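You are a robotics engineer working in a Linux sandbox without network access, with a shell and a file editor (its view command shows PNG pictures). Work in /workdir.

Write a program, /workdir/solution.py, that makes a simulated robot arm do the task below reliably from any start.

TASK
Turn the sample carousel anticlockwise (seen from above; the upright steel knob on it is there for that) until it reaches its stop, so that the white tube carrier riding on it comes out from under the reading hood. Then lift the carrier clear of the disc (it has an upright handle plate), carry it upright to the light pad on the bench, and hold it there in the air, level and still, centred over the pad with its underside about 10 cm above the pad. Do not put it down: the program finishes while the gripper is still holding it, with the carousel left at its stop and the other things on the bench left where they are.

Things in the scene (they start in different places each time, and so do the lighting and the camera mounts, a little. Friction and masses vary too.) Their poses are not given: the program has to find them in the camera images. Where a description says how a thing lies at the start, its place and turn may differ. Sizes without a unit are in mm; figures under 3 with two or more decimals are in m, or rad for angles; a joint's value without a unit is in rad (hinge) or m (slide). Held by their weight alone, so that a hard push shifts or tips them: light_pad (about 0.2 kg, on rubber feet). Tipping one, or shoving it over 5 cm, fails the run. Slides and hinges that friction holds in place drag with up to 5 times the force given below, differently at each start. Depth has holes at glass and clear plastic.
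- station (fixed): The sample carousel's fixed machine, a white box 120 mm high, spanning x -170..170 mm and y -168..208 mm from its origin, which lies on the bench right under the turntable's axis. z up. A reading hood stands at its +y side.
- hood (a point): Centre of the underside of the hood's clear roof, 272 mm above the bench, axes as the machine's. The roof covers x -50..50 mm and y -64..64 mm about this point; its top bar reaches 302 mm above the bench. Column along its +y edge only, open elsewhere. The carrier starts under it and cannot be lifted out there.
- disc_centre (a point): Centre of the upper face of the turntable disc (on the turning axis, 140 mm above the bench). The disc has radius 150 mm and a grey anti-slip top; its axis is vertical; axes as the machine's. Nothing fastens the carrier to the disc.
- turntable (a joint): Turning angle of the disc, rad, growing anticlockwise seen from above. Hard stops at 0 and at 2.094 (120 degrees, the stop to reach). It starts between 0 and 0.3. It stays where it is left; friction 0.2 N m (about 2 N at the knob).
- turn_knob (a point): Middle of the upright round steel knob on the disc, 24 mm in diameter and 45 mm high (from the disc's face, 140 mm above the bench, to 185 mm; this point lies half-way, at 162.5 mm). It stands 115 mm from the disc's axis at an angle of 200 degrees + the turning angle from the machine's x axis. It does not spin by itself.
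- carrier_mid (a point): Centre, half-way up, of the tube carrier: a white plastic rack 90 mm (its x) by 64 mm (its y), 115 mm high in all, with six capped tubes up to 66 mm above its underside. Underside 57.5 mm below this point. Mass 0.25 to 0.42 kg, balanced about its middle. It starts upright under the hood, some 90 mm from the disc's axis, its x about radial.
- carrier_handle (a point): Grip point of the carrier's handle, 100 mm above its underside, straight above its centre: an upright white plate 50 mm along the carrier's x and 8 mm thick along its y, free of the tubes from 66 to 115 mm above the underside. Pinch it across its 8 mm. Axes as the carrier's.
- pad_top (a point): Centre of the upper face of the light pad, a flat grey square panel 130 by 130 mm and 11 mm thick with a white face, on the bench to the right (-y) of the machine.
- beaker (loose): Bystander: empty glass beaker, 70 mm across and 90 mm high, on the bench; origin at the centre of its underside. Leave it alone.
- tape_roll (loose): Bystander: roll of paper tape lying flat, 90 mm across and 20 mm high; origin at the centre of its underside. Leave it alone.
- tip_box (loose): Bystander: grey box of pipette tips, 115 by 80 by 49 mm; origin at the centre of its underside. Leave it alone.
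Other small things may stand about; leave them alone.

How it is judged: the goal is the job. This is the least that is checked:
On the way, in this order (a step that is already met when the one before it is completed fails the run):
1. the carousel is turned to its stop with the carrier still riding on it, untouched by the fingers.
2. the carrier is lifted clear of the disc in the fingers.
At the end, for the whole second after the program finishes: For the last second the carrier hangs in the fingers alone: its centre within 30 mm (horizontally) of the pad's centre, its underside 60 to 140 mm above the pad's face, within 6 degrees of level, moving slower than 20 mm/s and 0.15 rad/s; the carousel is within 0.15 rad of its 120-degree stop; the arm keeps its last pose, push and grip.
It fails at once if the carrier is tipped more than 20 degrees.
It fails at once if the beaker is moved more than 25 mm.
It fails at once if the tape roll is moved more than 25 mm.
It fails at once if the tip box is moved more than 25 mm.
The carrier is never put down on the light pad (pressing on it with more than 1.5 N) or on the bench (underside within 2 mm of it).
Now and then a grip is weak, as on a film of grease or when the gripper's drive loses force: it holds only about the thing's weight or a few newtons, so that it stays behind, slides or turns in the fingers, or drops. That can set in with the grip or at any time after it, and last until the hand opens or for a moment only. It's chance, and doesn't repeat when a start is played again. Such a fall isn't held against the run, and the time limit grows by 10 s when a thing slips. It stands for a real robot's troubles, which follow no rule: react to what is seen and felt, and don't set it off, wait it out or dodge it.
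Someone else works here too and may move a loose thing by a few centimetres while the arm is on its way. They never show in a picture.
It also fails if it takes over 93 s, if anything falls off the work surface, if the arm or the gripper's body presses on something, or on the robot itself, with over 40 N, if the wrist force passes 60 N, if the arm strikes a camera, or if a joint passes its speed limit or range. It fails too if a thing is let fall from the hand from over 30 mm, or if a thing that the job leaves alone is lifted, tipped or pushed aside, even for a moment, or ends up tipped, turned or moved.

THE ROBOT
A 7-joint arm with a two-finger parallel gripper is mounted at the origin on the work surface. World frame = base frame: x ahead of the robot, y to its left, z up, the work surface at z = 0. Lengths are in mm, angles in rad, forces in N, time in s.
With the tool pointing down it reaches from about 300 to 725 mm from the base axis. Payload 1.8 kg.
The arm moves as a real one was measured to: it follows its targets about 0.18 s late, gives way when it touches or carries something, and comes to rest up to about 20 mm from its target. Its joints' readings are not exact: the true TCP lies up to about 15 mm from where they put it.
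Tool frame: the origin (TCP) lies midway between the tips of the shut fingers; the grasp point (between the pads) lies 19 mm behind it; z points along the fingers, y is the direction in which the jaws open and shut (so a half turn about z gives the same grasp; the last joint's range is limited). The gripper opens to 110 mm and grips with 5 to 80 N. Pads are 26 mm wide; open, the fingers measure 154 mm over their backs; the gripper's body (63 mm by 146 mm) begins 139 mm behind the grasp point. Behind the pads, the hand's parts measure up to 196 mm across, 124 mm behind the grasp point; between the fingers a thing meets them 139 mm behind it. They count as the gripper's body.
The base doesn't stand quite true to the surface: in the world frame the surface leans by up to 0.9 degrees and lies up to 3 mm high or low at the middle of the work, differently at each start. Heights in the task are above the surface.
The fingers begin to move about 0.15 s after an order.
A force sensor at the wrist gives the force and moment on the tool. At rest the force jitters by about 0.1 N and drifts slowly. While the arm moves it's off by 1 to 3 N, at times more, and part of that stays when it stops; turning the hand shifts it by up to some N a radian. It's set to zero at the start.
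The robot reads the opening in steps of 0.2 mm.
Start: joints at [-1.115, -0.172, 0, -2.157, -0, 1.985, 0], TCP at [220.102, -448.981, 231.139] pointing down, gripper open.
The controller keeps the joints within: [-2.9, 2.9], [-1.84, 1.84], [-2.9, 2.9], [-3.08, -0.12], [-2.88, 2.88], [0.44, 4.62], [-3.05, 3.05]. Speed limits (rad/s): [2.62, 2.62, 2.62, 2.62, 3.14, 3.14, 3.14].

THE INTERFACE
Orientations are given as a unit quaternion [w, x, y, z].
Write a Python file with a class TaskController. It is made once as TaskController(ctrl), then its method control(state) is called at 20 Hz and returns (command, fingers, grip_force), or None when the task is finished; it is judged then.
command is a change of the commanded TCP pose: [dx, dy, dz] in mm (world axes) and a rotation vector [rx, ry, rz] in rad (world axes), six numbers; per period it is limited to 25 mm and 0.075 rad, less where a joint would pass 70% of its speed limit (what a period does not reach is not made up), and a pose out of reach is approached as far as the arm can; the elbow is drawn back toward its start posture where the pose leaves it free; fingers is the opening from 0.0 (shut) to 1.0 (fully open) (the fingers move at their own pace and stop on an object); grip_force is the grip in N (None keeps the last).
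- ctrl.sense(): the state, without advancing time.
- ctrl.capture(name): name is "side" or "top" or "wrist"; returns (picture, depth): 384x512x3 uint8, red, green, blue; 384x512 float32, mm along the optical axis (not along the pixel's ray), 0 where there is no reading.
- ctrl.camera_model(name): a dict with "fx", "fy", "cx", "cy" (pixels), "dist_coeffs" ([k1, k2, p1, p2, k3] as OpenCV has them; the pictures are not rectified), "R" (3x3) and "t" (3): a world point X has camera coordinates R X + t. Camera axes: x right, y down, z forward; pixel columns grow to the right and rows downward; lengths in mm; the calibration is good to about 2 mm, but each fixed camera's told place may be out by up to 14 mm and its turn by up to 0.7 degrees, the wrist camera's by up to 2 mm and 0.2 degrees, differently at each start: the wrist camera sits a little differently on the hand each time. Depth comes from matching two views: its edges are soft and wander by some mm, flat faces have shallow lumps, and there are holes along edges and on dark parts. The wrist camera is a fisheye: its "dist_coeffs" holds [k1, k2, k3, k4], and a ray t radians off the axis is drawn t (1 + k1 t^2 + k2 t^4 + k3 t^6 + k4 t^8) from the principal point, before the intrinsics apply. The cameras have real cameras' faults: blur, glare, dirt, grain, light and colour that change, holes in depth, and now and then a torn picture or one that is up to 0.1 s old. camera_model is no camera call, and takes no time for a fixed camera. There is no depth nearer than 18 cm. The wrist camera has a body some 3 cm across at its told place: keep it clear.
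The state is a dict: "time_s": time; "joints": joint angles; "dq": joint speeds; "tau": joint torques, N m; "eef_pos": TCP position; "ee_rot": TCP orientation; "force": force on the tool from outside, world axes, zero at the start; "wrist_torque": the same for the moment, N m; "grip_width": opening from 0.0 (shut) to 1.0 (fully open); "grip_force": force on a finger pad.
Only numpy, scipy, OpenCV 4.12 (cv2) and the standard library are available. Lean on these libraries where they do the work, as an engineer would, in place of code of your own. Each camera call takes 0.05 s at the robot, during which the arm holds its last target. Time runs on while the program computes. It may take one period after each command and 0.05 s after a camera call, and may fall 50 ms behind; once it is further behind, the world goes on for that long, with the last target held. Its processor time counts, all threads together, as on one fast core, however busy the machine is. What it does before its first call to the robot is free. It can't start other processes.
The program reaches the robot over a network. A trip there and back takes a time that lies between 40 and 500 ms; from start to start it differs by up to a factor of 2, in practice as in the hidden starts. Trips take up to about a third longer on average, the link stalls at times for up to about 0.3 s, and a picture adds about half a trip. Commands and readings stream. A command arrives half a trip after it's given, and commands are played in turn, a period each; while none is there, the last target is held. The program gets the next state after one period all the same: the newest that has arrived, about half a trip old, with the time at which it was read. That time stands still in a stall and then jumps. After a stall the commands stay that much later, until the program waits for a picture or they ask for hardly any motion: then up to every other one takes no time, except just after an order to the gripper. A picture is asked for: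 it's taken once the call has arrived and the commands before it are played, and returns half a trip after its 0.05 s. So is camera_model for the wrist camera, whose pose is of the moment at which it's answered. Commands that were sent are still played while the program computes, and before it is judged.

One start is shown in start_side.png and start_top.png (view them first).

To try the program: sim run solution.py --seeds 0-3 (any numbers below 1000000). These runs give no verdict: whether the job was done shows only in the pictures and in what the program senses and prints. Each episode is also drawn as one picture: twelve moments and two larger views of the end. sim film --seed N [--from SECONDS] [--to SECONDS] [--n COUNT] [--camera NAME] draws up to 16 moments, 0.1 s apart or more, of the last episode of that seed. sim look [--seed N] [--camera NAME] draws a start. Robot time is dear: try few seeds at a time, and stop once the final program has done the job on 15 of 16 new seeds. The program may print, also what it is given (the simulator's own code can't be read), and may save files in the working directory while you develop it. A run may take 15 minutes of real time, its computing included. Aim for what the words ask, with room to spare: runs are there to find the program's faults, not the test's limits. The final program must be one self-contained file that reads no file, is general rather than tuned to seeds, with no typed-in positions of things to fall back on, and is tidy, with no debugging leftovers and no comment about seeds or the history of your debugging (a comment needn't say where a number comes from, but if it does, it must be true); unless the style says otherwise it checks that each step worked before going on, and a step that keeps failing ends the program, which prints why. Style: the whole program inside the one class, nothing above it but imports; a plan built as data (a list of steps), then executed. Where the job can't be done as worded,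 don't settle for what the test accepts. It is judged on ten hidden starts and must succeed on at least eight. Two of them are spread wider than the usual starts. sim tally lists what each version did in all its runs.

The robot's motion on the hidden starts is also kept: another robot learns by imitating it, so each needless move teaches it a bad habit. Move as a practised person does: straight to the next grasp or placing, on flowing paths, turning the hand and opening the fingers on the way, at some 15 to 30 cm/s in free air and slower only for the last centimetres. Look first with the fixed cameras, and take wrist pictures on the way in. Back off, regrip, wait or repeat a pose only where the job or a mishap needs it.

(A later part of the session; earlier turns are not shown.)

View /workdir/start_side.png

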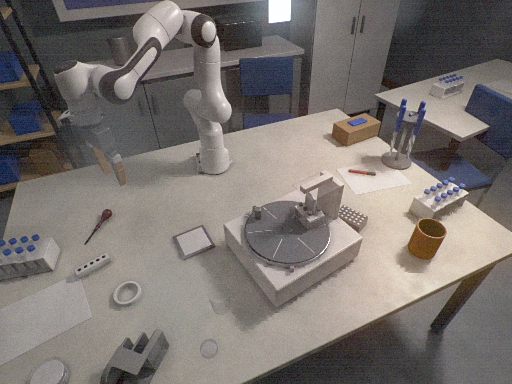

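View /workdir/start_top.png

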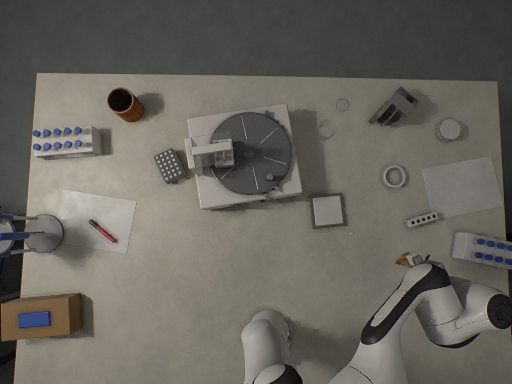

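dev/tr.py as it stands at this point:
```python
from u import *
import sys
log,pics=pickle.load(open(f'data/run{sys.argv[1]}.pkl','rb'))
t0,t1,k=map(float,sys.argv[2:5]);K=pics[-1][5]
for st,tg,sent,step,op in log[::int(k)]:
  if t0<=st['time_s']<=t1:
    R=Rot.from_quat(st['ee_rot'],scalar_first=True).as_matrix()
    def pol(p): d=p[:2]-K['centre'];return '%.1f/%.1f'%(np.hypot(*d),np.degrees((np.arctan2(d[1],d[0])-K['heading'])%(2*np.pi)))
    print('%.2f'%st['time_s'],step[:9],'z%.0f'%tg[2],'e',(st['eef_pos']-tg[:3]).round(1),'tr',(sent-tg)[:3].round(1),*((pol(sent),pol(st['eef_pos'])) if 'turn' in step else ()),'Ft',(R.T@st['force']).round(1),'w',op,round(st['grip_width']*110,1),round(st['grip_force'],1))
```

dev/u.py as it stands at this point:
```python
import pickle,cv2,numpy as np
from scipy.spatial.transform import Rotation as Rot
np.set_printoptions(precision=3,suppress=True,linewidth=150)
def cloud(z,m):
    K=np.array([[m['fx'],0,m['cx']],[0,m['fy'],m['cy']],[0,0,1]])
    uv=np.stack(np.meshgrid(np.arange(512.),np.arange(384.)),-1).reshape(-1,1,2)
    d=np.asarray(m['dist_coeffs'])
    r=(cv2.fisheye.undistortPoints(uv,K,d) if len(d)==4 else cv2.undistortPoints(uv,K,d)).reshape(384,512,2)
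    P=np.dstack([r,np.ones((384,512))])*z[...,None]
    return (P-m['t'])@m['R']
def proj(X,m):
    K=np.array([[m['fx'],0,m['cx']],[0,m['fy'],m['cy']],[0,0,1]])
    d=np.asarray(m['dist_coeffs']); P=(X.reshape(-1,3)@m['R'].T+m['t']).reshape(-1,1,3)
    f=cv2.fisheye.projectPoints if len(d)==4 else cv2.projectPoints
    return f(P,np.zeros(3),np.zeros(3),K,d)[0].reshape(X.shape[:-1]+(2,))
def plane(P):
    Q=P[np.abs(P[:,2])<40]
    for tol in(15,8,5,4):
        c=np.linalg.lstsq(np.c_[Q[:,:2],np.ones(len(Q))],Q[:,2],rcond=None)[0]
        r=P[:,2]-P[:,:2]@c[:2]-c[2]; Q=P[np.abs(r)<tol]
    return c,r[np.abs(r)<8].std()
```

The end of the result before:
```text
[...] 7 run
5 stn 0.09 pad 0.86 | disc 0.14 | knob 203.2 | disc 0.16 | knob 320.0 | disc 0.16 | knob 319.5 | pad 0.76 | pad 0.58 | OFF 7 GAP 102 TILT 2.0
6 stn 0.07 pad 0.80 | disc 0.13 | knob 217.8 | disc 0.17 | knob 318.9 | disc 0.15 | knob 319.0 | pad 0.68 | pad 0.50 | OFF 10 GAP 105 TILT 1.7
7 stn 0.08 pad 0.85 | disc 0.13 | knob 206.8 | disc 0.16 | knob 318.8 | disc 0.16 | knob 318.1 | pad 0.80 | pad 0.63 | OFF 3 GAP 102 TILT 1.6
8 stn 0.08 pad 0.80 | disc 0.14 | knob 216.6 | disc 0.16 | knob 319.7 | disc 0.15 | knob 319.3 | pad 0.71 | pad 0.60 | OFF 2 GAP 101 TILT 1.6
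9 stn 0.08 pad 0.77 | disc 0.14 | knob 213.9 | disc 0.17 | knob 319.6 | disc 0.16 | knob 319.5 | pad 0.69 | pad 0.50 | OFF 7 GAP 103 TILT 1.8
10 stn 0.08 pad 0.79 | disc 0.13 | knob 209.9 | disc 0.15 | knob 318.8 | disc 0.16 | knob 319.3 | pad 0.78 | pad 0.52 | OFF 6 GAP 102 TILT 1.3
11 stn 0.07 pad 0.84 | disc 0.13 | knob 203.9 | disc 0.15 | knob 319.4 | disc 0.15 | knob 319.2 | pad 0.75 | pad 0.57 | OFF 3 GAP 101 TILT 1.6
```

```bash
cd /workdir; python3 dev/tr.py 11 4.4 7 2; echo; python3 dev/tr.py 11 8.6 10.6 2; echo; python3 dev/tr.py 11 13.6 16.4 2; echo; python3 dev/tr.py 7 13.2 17.9 2; sim tally
```

```bash
cd /workdir; cat > dev/er.py <<'E'
from u import *
import sys
for s in sys.argv[1:]:
    log,pics=pickle.load(open(f'data/run{s}.pkl','rb'))
    for name in('grip knob','grip handle'):
        L=[l for l in log if l[3]==name]
        if not L: continue
        g=L[-1][1];r=g[:2]/np.linalg.norm(g[:2]);A=np.array([[*r,0],[-r[1],r[0],0],[0,0,1]])
        i=next(k for k,l in enumerate(L) if np.allclose(l[1],g));j=next((k for k,l in enumerate(L) if l[4]==0),-1)
        print(s,name,'R%.0f'%np.linalg.norm(g[:2]),'hover e',(A@(L[1][0]['eef_pos']-L[0][1][:3])).round(1),'move',(A@(g[:3]-L[1][0]['eef_pos'])).round(0),'arrive e',(A@(L[min(i+7,len(L)-1)][0]['eef_pos']-g[:3])).round(1),'final',(A@(L[-1][0]['eef_pos']-g[:3])).round(1),'wait %.2f'%((j-i)*.05))
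E
python3 dev/er.py 5 6 7 8 9 10 11
```

```text
4.42 grip knob z173 e [-20.6   5.9  52. ] tr [0. 0. 0.] Ft [-0.2  0.1 -0.2] w 60 60.0 0.0
4.53 grip knob z163 e [-13.9   2.7  56.8] tr [0. 0. 0.] Ft [-0.1  0.6 -0.8] w 60 60.0 0.0
4.62 grip knob z156 e [-8.4  0.5 56.8] tr [0. 0. 0.] Ft [ 0.1  1.  -0.7] w 60 60.0 0.0
4.73 grip knob z153 e [-4.3 -0.8 48.9] tr [0. 0. 0.] Ft [ 0.1  0.6 -0.2] w 60 60.0 0.0
4.83 grip knob z151 e [-2.9 -0.9 39. ] tr [0. 0. 0.] Ft [0.1 0.1 0.2] w 60 60.0 0.0
4.92 grip knob z151 e [-2.8 -0.6 27.1] tr [0. 0. 0.] Ft [ 0.  -0.2  0.4] w 60 60.0 0.0
5.03 grip knob z151 e [-3.3 -0.2 15.6] tr [0. 0. 0.] Ft [ 0.7 -0.3  0.2] w 60 60.0 0.0
5.13 grip knob z151 e [-3.9  0.1  7.4] tr [0. 0. 0.] Ft [-0.3  0.7  0.1] w 60 60.0 0.0
5.23 grip knob z151 e [-4.5  0.2  2.3] tr [0. 0. 0.] Ft [-0.2  0.2  0.4] w 60 60.0 0.0
5.33 grip knob z151 e [-4.7  0.3  0.3] tr [0. 0. 0.] Ft [0.1 0.4 0.4] w 60 60.0 0.0
5.43 grip knob z151 e [-4.7  0.2  0.2] tr [0. 0. 0.] Ft [ 0.2  0.2 -0.1] w 60 60.0 0.0
5.53 grip knob z151 e [-4.5  0.2  0.7] tr [ 4.6 -0.2 -0.5] Ft [ 0.1  0.  -0.1] w 60 60.0 0.0
5.63 grip knob z151 e [-4.4  0.2  1.3] tr [ 4.6 -0.2 -0.5] Ft [ 0.2  0.2 -0.1] w 60 60.0 0.0
5.73 grip knob z151 e [-4.3  0.2  1.7] tr [ 4.6 -0.2 -0.5] Ft [0.2 0.3 0. ] w 60 60.0 0.0
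5.83 grip knob z151 e [-4.2  0.2  2. ] tr [ 4.6 -0.2 -0.5] Ft [ 0.2  0.  -0.1] w 60 60.0 0.0
5.93 grip knob z151 e [-3.8 -0.1  1.8] tr [ 8.4 -0.1 -2.3] Ft [-0.  -0.  -0.5] w 60 60.0 0.0
6.03 grip knob z151 e [-2.9 -0.7  0.9] tr [ 8.4 -0.1 -2.3] Ft [0.3 0.  0.1] w 0 60.0 0.0
6.13 grip knob z151 e [-2.6 -0.9 -0.2] tr [ 8.4 -0.1 -2.3] Ft [ 0.   0.2 -0.2] w 0 60.0 0.0
6.23 grip knob z151 e [-2.5 -1.  -0.9] tr [ 8.4 -0.1 -2.3] Ft [ 0.2  0.1 -0.1] w 0 60.0 0.0
6.33 grip knob z151 e [-2.5 -1.  -1.2] tr [ 8.4 -0.1 -2.3] Ft [ 0.2  0.2 -0.1] w 0 60.0 0.0
6.43 grip knob z151 e [-1.4 -1.1 -1.7] tr [ 8.4 -0.1 -2.3] Ft [-0.   0.2  0. ] w 0 60.0 0.0
6.53 grip knob z151 e [-0.8 -1.2 -2.8] tr [ 8.4 -0.1 -2.3] Ft [-0.   0.6  0.1] w 0 37.3 0.0
6.63 grip knob z151 e [-0.2 -1.2 -3.2] tr [ 8.4 -0.1 -2.3] Ft [ 1.2  3.  -1.6] w 0 20.4 50.0
6.73 turn to s z151 e [-0.  -0.3 -3.2] tr [ 8.4 -0.1 -2.3] 107.0/203.0 114.9/204.5 Ft [ 0.8  2.3 -1. ] w 0 20.4 50.0
6.83 turn to s z151 e [ 0.9  3.  -3.3] tr [ 8.4 -0.1 -2.3] 106.8/204.8 114.9/204.6 Ft [ 0.7  2.  -0.7] w 0 20.4 50.0
6.93 turn to s z152 e [ 2.8 10.7 -3.4] tr [ 8.4 -0.1 -2.3] 106.5/209.1 114.9/204.6 Ft [ 0.4  1.2 -0.3] w 0 20.4 50.0

8.63 turn to s z157 e [-78.8  15.1  -8.2] tr [ 8.4 -0.1 -2.3] 116.7/327.1 115.0/282.2 Ft [-6.3  2.5 -2. ] w 0 20.4 50.1
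8.73 turn to s z157 e [-71.9   7.3  -8. ] tr [ 8.4 -0.1 -2.3] 117.1/329.9 115.1/289.3 Ft [-6.2  1.7 -0.8] w 0 20.4 50.1
8.83 turn to s z157 e [-62.9   1.1  -7.8] tr [ 8.4 -0.1 -2.3] 117.5/332.0 115.3/296.4 Ft [-6.3  2.7 -1.6] w 0 20.4 50.0
8.93 turn to s z157 e [-53.7  -3.5  -7.6] tr [ 8.4 -0.1 -2.3] 117.8/334.1 115.5/303.2 Ft [-6.1  0.5 -2.6] w 0 20.4 50.0
9.03 turn to s z157 e [-46.7  -6.1  -7.4] tr [ 8.4 -0.1 -2.3] 118.3/336.2 115.6/308.8 Ft [-6.7  1.2 -1.6] w 0 20.4 50.0
9.12 turn to s z157 e [-40.9  -7.7  -7.3] tr [ 8.4 -0.1 -2.3] 119.0/338.2 115.7/313.7 Ft [-7.   0.9 -2. ] w 0 20.4 50.0
9.23 turn to s z157 e [-37.1  -8.6  -7.2] tr [ 8.4 -0.1 -2.3] 119.8/340.2 115.8/317.6 Ft [-6.3 -0.1 -2.2] w 0 20.4 50.0
9.33 turn to s z157 e [-36.3  -9.3  -7.1] tr [ 8.4 -0.1 -2.3] 120.7/342.2 115.8/320.1 Ft [-6.7 -1.4 -1.6] w 0 20.4 50.0
9.42 turn to s z157 e [-37.5 -10.   -7.1] tr [ 8.4 -0.1 -2.3] 121.8/344.2 115.8/321.6 Ft [-7.4 -0.8 -1.9] w 0 20.4 50.0
9.53 turn to s z157 e [-40.5 -11.   -7.1] tr [ 8.4 -0.1 -2.3] 123.0/346.1 115.8/322.1 Ft [-10.3  -1.2  -2. ] w 0 20.4 50.0
9.62 turn to s z157 e [-44.7 -12.1  -7.1] tr [ 8.4 -0.1 -2.3] 124.4/348.0 115.9/322.1 Ft [-12.   -0.7  -2.4] w 0 20.4 50.0
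9.73 turn to s z157 e [-48.8 -13.2  -7.2] tr [ 8.4 -0.1 -2.3] 125.8/349.8 115.9/322.1 Ft [-13.8  -0.8  -2.8] w 0 20.4 50.0
9.83 turn to s z157 e [-26.6  -7.4  -7.2] tr [ 8.4 -0.1 -2.3] 119.3/339.5 115.9/322.1 Ft [-15.4  -0.4  -3.2] w 60 20.4 50.0
9.93 turn to s z157 e [-4.4 -1.6 -7.1] tr [ 8.4 -0.1 -2.3] 117.0/328.4 115.9/322.1 Ft [-17.2  -0.5  -3.3] w 60 20.4 50.1
10.03 confirm s z156 e [-12.8  -1.5  -5.4] tr [0. 0. 0.] Ft [-18.4  -0.2  -3. ] w 60 20.4 50.1
10.12 confirm s z158 e [-12.8  -1.5  -7.7] tr [0. 0. 0.] Ft [-19.9  -0.4  -3.7] w 60 20.4 50.1
10.22 confirm s z163 e [-13.   -1.9 -12.9] tr [0. 0. 0.] Ft [-17.1  -1.8  -2.6] w 60 20.4 50.1
10.33 confirm s z171 e [ -1.   -2.1 -20.3] tr [0. 0. 0.] Ft [ 1.3 -0.1 -0.2] w 60 45.8 0.0
10.43 confirm s z183 e [  7.2  -4.3 -31.4] tr [0. 0. 0.] Ft [ 1.  -0.1 -0.4] w 60 58.0 0.0
10.53 confirm s z196 e [  7.6  -8.7 -45.9] tr [0. 0. 0.] Ft [ 0.5 -0.3  0.3] w 60 59.7 0.0

13.63 grip hand z257 e [ 4.   9.  33.9] tr [0. 0. 0.] Ft [ 0.1  0.2 -0.6] w 60 60.0 0.0
13.72 grip hand z246 e [ 1.9  7.5 41.5] tr [0. 0. 0.] Ft [-0.1  0.6 -0.9] w 60 60.0 0.0
13.83 grip hand z236 e [ 0.9  3.8 43.6] tr [0. 0. 0.] Ft [ 0.1  0.5 -0.8] w 60 60.0 0.0
13.93 grip hand z227 e [ 0.7  0.9 43.2] tr [0. 0. 0.] Ft [-0.  -0.  -0.3] w 60 60.0 0.0
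14.03 grip hand z222 e [-0.1 -0.9 36.8] tr [0. 0. 0.] Ft [-0.4  0.4 -0.7] w 60 60.0 0.0
14.12 grip hand z220 e [-1.2 -0.9 29.1] tr [0. 0. 0.] Ft [0.1 0.4 0.1] w 60 60.0 0.0
14.23 grip hand z219 e [-2.4 -0.1 18.5] tr [0. 0. 0.] Ft [-0.   0.2  0.2] w 60 60.0 0.0
14.33 grip hand z219 e [-3.3  0.6  9.6] tr [0. 0. 0.] Ft [0.2 0.4 0.7] w 60 60.0 0.0
14.43 grip hand z219 e [-3.9  0.8  3.1] tr [0. 0. 0.] Ft [0.1 0.5 0.6] w 60 60.0 0.0
14.53 grip hand z219 e [-4.3  0.8 -0.2] tr [0. 0. 0.] Ft [ 0.4 -0.1  0.2] w 60 60.0 0.0
14.62 grip hand z219 e [-4.4  0.8 -1. ] tr [0. 0. 0.] Ft [0.  0.1 0. ] w 60 60.0 0.0
14.72 grip hand z219 e [-4.3  0.9 -1. ] tr [0. 0. 0.] Ft [-0.2  0.1 -0.3] w 60 60.0 0.0
14.82 grip hand z219 e [-4.2  1.1 -0.9] tr [ 4.3 -1.   0.9] Ft [-0.1  0.2 -0.2] w 60 60.0 0.0
14.93 grip hand z219 e [-4.2  1.2 -0.9] tr [ 4.3 -1.   0.9] Ft [-0.1  0.1 -0.5] w 60 60.0 0.0
15.03 grip hand z219 e [-4.2  1.3 -0.9] tr [ 4.3 -1.   0.9] Ft [-0.1  0.1 -0.4] w 60 60.0 0.0
15.13 grip hand z219 e [-3.8  1.1 -0.7] tr [ 4.3 -1.   0.9] Ft [-0.   0.1 -0.5] w 60 60.0 0.0
15.23 grip hand z219 e [-3.2  0.4 -0.6] tr [ 4.3 -1.   0.9] Ft [-0.   0.1 -0.2] w 0 60.0 0.0
15.33 grip hand z219 e [-3.  -0.  -0.5] tr [ 4.3 -1.   0.9] Ft [ 0.  -0.1 -0.1] w 0 60.0 0.0
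15.43 grip hand z219 e [-2.9 -0.1 -0.5] tr [ 4.3 -1.   0.9] Ft [-0.2  0.  -0.2] w 0 60.0 0.0
15.53 grip hand z219 e [-3.  -0.  -0.5] tr [ 4.3 -1.   0.9] Ft [-0.1  0.1 -0.3] w 0 60.0 0.0
15.63 grip hand z219 e [-3.   0.1 -0.5] tr [ 4.3 -1.   0.9] Ft [-0.2 -0.1 -0.3] w 0 45.8 0.0
15.72 grip hand z219 e [-3.   0.1 -0.5] tr [ 4.3 -1.   0.9] Ft [-0.  -0.5  0.7] w 0 12.7 1.7
15.83 grip hand z219 e [-2.2 -0.  -0.4] tr [ 4.3 -1.   0.9] Ft [ 0.3  0.6 -1. ] w 0 6.0 50.0
16.21 carry to  z220 e [-2.2 -0.1 -1.2] tr [ 4.3 -1.   0.9] Ft [ 0.2  0.4 -0.2] w 0 6.0 50.0
16.32 carry to  z223 e [-2.2  0.  -4.7] tr [ 4.3 -1.   0.9] Ft [ 0.1  0.7 -0.1] w 0 6.0 50.0

13.23 grip hand z264 e [-1.3 10.4 30.8] tr [0. 0. 0.] Ft [-0.7  0.7 -0.3] w 60 60.0 0.0
13.33 grip hand z253 e [-0.1  5.2 34.8] tr [0. 0. 0.] Ft [ 1.3 -0.6 -0.2] w 60 60.0 0.0
13.43 grip hand z242 e [ 0.8  0.6 35.6] tr [0. 0. 0.] Ft [ 1.3 -0.4  0.1] w 60 60.0 0.0
13.53 grip hand z234 e [ 0.6 -1.6 33.1] tr [0. 0. 0.] Ft [ 1.2 -0.   0.6] w 60 60.0 0.0
13.64 grip hand z230 e [-0.4 -2.1 26. ] tr [0. 0. 0.] Ft [0.4 0.4 0.8] w 60 60.0 0.0
13.73 grip hand z228 e [-1.3 -2.2 18.3] tr [0. 0. 0.] Ft [0.6 0.2 0.9] w 60 60.0 0.0
13.83 grip hand z228 e [-2.  -2.3  9.6] tr [0. 0. 0.] Ft [0.4 0.2 0.5] w 60 60.0 0.0
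13.93 grip hand z228 e [-2.7 -2.4  2.9] tr [0. 0. 0.] Ft [0.  0.1 1.2] w 0 60.0 0.0
14.03 grip hand z228 e [-3.1 -2.4 -0.6] tr [0. 0. 0.] Ft [0.2 0.1 0.8] w 0 60.0 0.0
14.12 grip hand z228 e [-3.2 -2.5 -1.4] tr [0. 0. 0.] Ft [-0.1 -0.   0.3] w 0 60.0 0.0
14.22 grip hand z228 e [-3.1 -2.4 -1.4] tr [0. 0. 0.] Ft [0.1 0.3 0.1] w 0 55.2 0.0
14.33 grip hand z228 e [-3.  -2.4 -1.4] tr [0. 0. 0.] Ft [0.2 0.  0.1] w 0 17.9 0.0
14.43 grip hand z228 e [-2.4 -2.3 -1.3] tr [0. 0. 0.] Ft [ 0.5  0.9 -1.4] w 0 6.0 50.0
14.75 carry to  z229 e [-2.4 -2.3 -2.1] tr [0. 0. 0.] Ft [ 0.4  0.8 -1.5] w 0 6.0 50.0
14.84 carry to  z232 e [-2.4 -2.2 -5.5] tr [0. 0. 0.] Ft [ 0.6  0.8 -1.2] w 0 6.0 50.0
14.95 carry to  z240 e [ -2.4  -1.8 -13.7] tr [0. 0. 0.] Ft [ 0.5  0.8 -1.1] w 0 6.0 50.0
15.04 carry to  z254 e [ -2.5  -0.2 -27.3] tr [0. 0. 0.] Ft [ 0.6  0.9 -1.3] w 0 6.0 50.0
15.14 carry to  z271 e [ -2.5   4.4 -45. ] tr [0. 0. 0.] Ft [0.2 0.5 0.9] w 0 6.0 50.0
15.22 carry to  z289 e [ -2.6  14.7 -62.4] tr [0. 0. 0.] Ft [ 0.1 -0.   3.9] w 0 6.0 50.0
15.35 carry to  z301 e [ -1.9  31.1 -68.9] tr [0. 0. 0.] Ft [-0.1  0.3  4.9] w 0 6.0 50.0
15.45 carry to  z305 e [ -1.8  50.1 -61.9] tr [0. 0. 0.] Ft [-1.6 -0.3  4.9] w 0 6.0 50.0
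15.54 carry to  z305 e [ -1.6  68.2 -48.3] tr [0. 0. 0.] Ft [-1.3  0.7  4. ] w 0 6.0 50.0
15.63 carry to  z305 e [ -1.6  82.4 -33.1] tr [0. 0. 0.] Ft [-0.9  0.6  3. ] w 0 6.0 50.0
15.74 carry to  z305 e [ -1.   88.2 -18.5] tr [0. 0. 0.] Ft [-0.7 -1.   2.8] w 0 6.0 50.0
15.85 carry to  z305 e [ -0.2  87.3 -11.5] tr [0. 0. 0.] Ft [-0.9 -0.5  1.7] w 0 6.0 50.0
15.95 carry to  z305 e [  0.5  85.3 -10.4] tr [0. 0. 0.] Ft [0.5 1.3 2.2] w 0 6.5 29.2
16.03 carry to  z305 e [  0.5  87.1 -10.7] tr [0. 0. 0.] Ft [-0.3  1.3  1.8] w 0 5.5 50.0
16.15 carry to  z305 e [ -0.3  82.5 -11. ] tr [0. 0. 0.] Ft [-0.4 -0.1  2.6] w 0 5.5 50.0
16.25 carry to  z305 e [ -2.   83.  -11.4] tr [0. 0. 0.] Ft [-0.1  0.2  4.8] w 0 5.5 50.0
16.34 carry to  z305 e [ -4.4  85.8 -11.6] tr [0. 0. 0.] Ft [0.6 1.2 5. ] w 0 5.5 50.0
16.44 carry to  z305 e [ -6.7  86.9 -11.6] tr [0. 0. 0.] Ft [0.3 0.2 3.4] w 0 5.5 50.0
16.54 carry to  z305 e [ -8.1  87.2 -11.2] tr [0. 0. 0.] Ft [-0.7 -1.2  3.3] w 0 5.5 50.0
16.65 carry to  z305 e [ -8.6  83.4 -10.8] tr [0. 0. 0.] Ft [-0.9 -0.3  2.6] w 0 5.5 50.0
16.75 carry to  z305 e [ -8.6  77.7 -10.8] tr [0. 0. 0.] Ft [-0.1 -0.5  4.5] w 0 5.5 50.0
16.85 carry to  z305 e [ -8.4  68.1 -11. ] tr [0. 0. 0.] Ft [0.5 0.1 3.3] w 0 5.5 50.0
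16.94 carry to  z305 e [ -8.3  57.1 -11.2] tr [0. 0. 0.] Ft [0.  0.6 2.9] w 0 5.5 50.0
17.03 carry to  z305 e [ -8.   43.6 -11.5] tr [0. 0. 0.] Ft [ 0.1 -0.1  3.6] w 0 5.5 50.0
17.15 carry to  z305 e [ -7.5  25.6 -11.8] tr [0. 0. 0.] Ft [1.2 0.5 2.7] w 0 5.5 50.0
17.24 carry to  z305 e [ -7.   14.7 -12.1] tr [0. 0. 0.] Ft [ 1.  -0.2  3.1] w 0 5.5 50.0
17.33 carry to  z305 e [ -6.4   6.6 -12.3] tr [0. 0. 0.] Ft [0.6 0.  3.5] w 0 5.5 50.0
17.44 carry to  z305 e [ -5.7   0.7 -12.4] tr [0. 0. 0.] Ft [0.8 0.1 3.6] w 0 5.5 50.0
17.54 carry to  z305 e [ -5.2  -2.  -12.3] tr [0. 0. 0.] Ft [0.2 0.1 3.5] w 0 5.5 50.0
17.89 hold over z296 e [-4.2 -1.1 -2.2] tr [0.  0.  9.2] Ft [-0.3 -0.1  3.4] w 0 5.5 50.0
version 1, dev/dump.py: 1 runs, on seeds 0; peak wrist force 0 N, highest fall 0 mm, largest shift of a thing to be left alone 0 mm
version 2, dev/dump.py: 11 runs, on seeds 1-11; peak wrist force 0 N, highest fall 0 mm, largest shift of a thing to be left alone 0 mm
version 3, dev/probe.py: 1 runs, on seeds 0; peak wrist force 0 N, highest fall 0 mm, largest shift of a thing to be left alone 0 mm
version 4, dev/probe.py: 1 runs, on seeds 0; peak wrist force 1 N, highest fall 0 mm, largest shift of a thing to be left alone 0 mm
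version 5, dev/logged.py: 1 runs, on seeds 0; peak wrist force 5 N, highest fall 0 mm, largest shift of a thing to be left alone 0 mm
version 6, dev/logged.py: 4 runs, on seeds 1-4; peak wrist force 16 N, highest fall 0 mm, largest shift of a thing to be left alone 0 mm
version 7, dev/logged.py: 7 runs, on seeds 5-11; peak wrist force 20 N, highest fall 0 mm, largest shift of a thing to be left alone 0 mm
The program as it stands hasn't run.
```

```text
5 grip knob R486 hover e [-8.7  0.1 -2.6] move [ 13. -16. -72.] arrive e [-3.5  1.8 -0.2] final [1.3 4.1 0.4] wait 0.05
5 grip handle R519 hover e [ 1.8 -2.5 -2.7] move [ 16. -19. -74.] arrive e [-2.6 -0.3 -1.3] final [-1.9 -0.7 -1.3] wait 0.05
6 grip knob R466 hover e [-8.5  0.6 -2.7] move [ 17. -10. -67.] arrive e [-3.2  1.9 -0.2] final [-0.9  5.   0.1] wait 0.05
6 grip handle R460 hover e [ 6.4 -4.5 -2.9] move [  6. -10. -73.] arrive e [-3.1  0.6 -0.5] final [-2.4  0.5 -0.4] wait 0.10
7 grip knob R478 hover e [-9.3 -0.5 -2.6] move [ 15.  -8. -68.] arrive e [-4.2  1.3 -0.2] final [-0.6 -0.8 -0.6] wait 0.80
7 grip handle R510 hover e [ 5.7 -5.5 -3.4] move [ -4. -16. -73.] arrive e [-3.6 -1.7 -1.4] final [-2.8 -1.7 -1.3] wait 0.10
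8 grip knob R542 hover e [-6.1  0.3 -3.3] move [ 10.  -6. -71.] arrive e [-3.7  1.9 -1.1] final [-0.1  3.  -0.8] wait 0.10
8 grip handle R567 hover e [ 1.7 -1.5 -3.5] move [ -0. -23. -72.] arrive e [-3.2 -0.8 -1.9] final [-2.  -0.9 -1.6] wait 0.10
9 grip knob R498 hover e [-7.8  0.2 -2.8] move [ -3. -19. -70.] arrive e [-3.5  1.7 -0.4] final [1.3 4.3 0.1] wait 0.10
9 grip handle R511 hover e [ 2.2 -4.5 -2.9] move [  2. -11. -73.] arrive e [-3.4 -1.1 -0.1] final [-2.5 -1.1 -0.2] wait 0.10
10 grip knob R522 hover e [-7.7  0.4 -2.9] move [ 14. -14. -71.] arrive e [-3.3  2.   0.4] final [-1.4  2.6  0.8] wait 0.10
10 grip handle R545 hover e [ 1.5 -0.9 -3.3] move [  6. -26. -73.] arrive e [-3.   2.6  0.7] final [-2.8  2.4 -0.3] wait 0.20
11 grip knob R437 hover e [-8.9 -1.1 -3. ] move [ 26. -13. -76.] arrive e [-4.5  0.9  1.1] final [-0.4 -1.2 -3.2] wait 1.05
11 grip handle R464 hover e [ 7.  -5.7 -3.6] move [ -7.  -9. -74.] arrive e [-4.3  1.3 -1. ] final [-2.2  0.2 -0.4] wait 0.95
```

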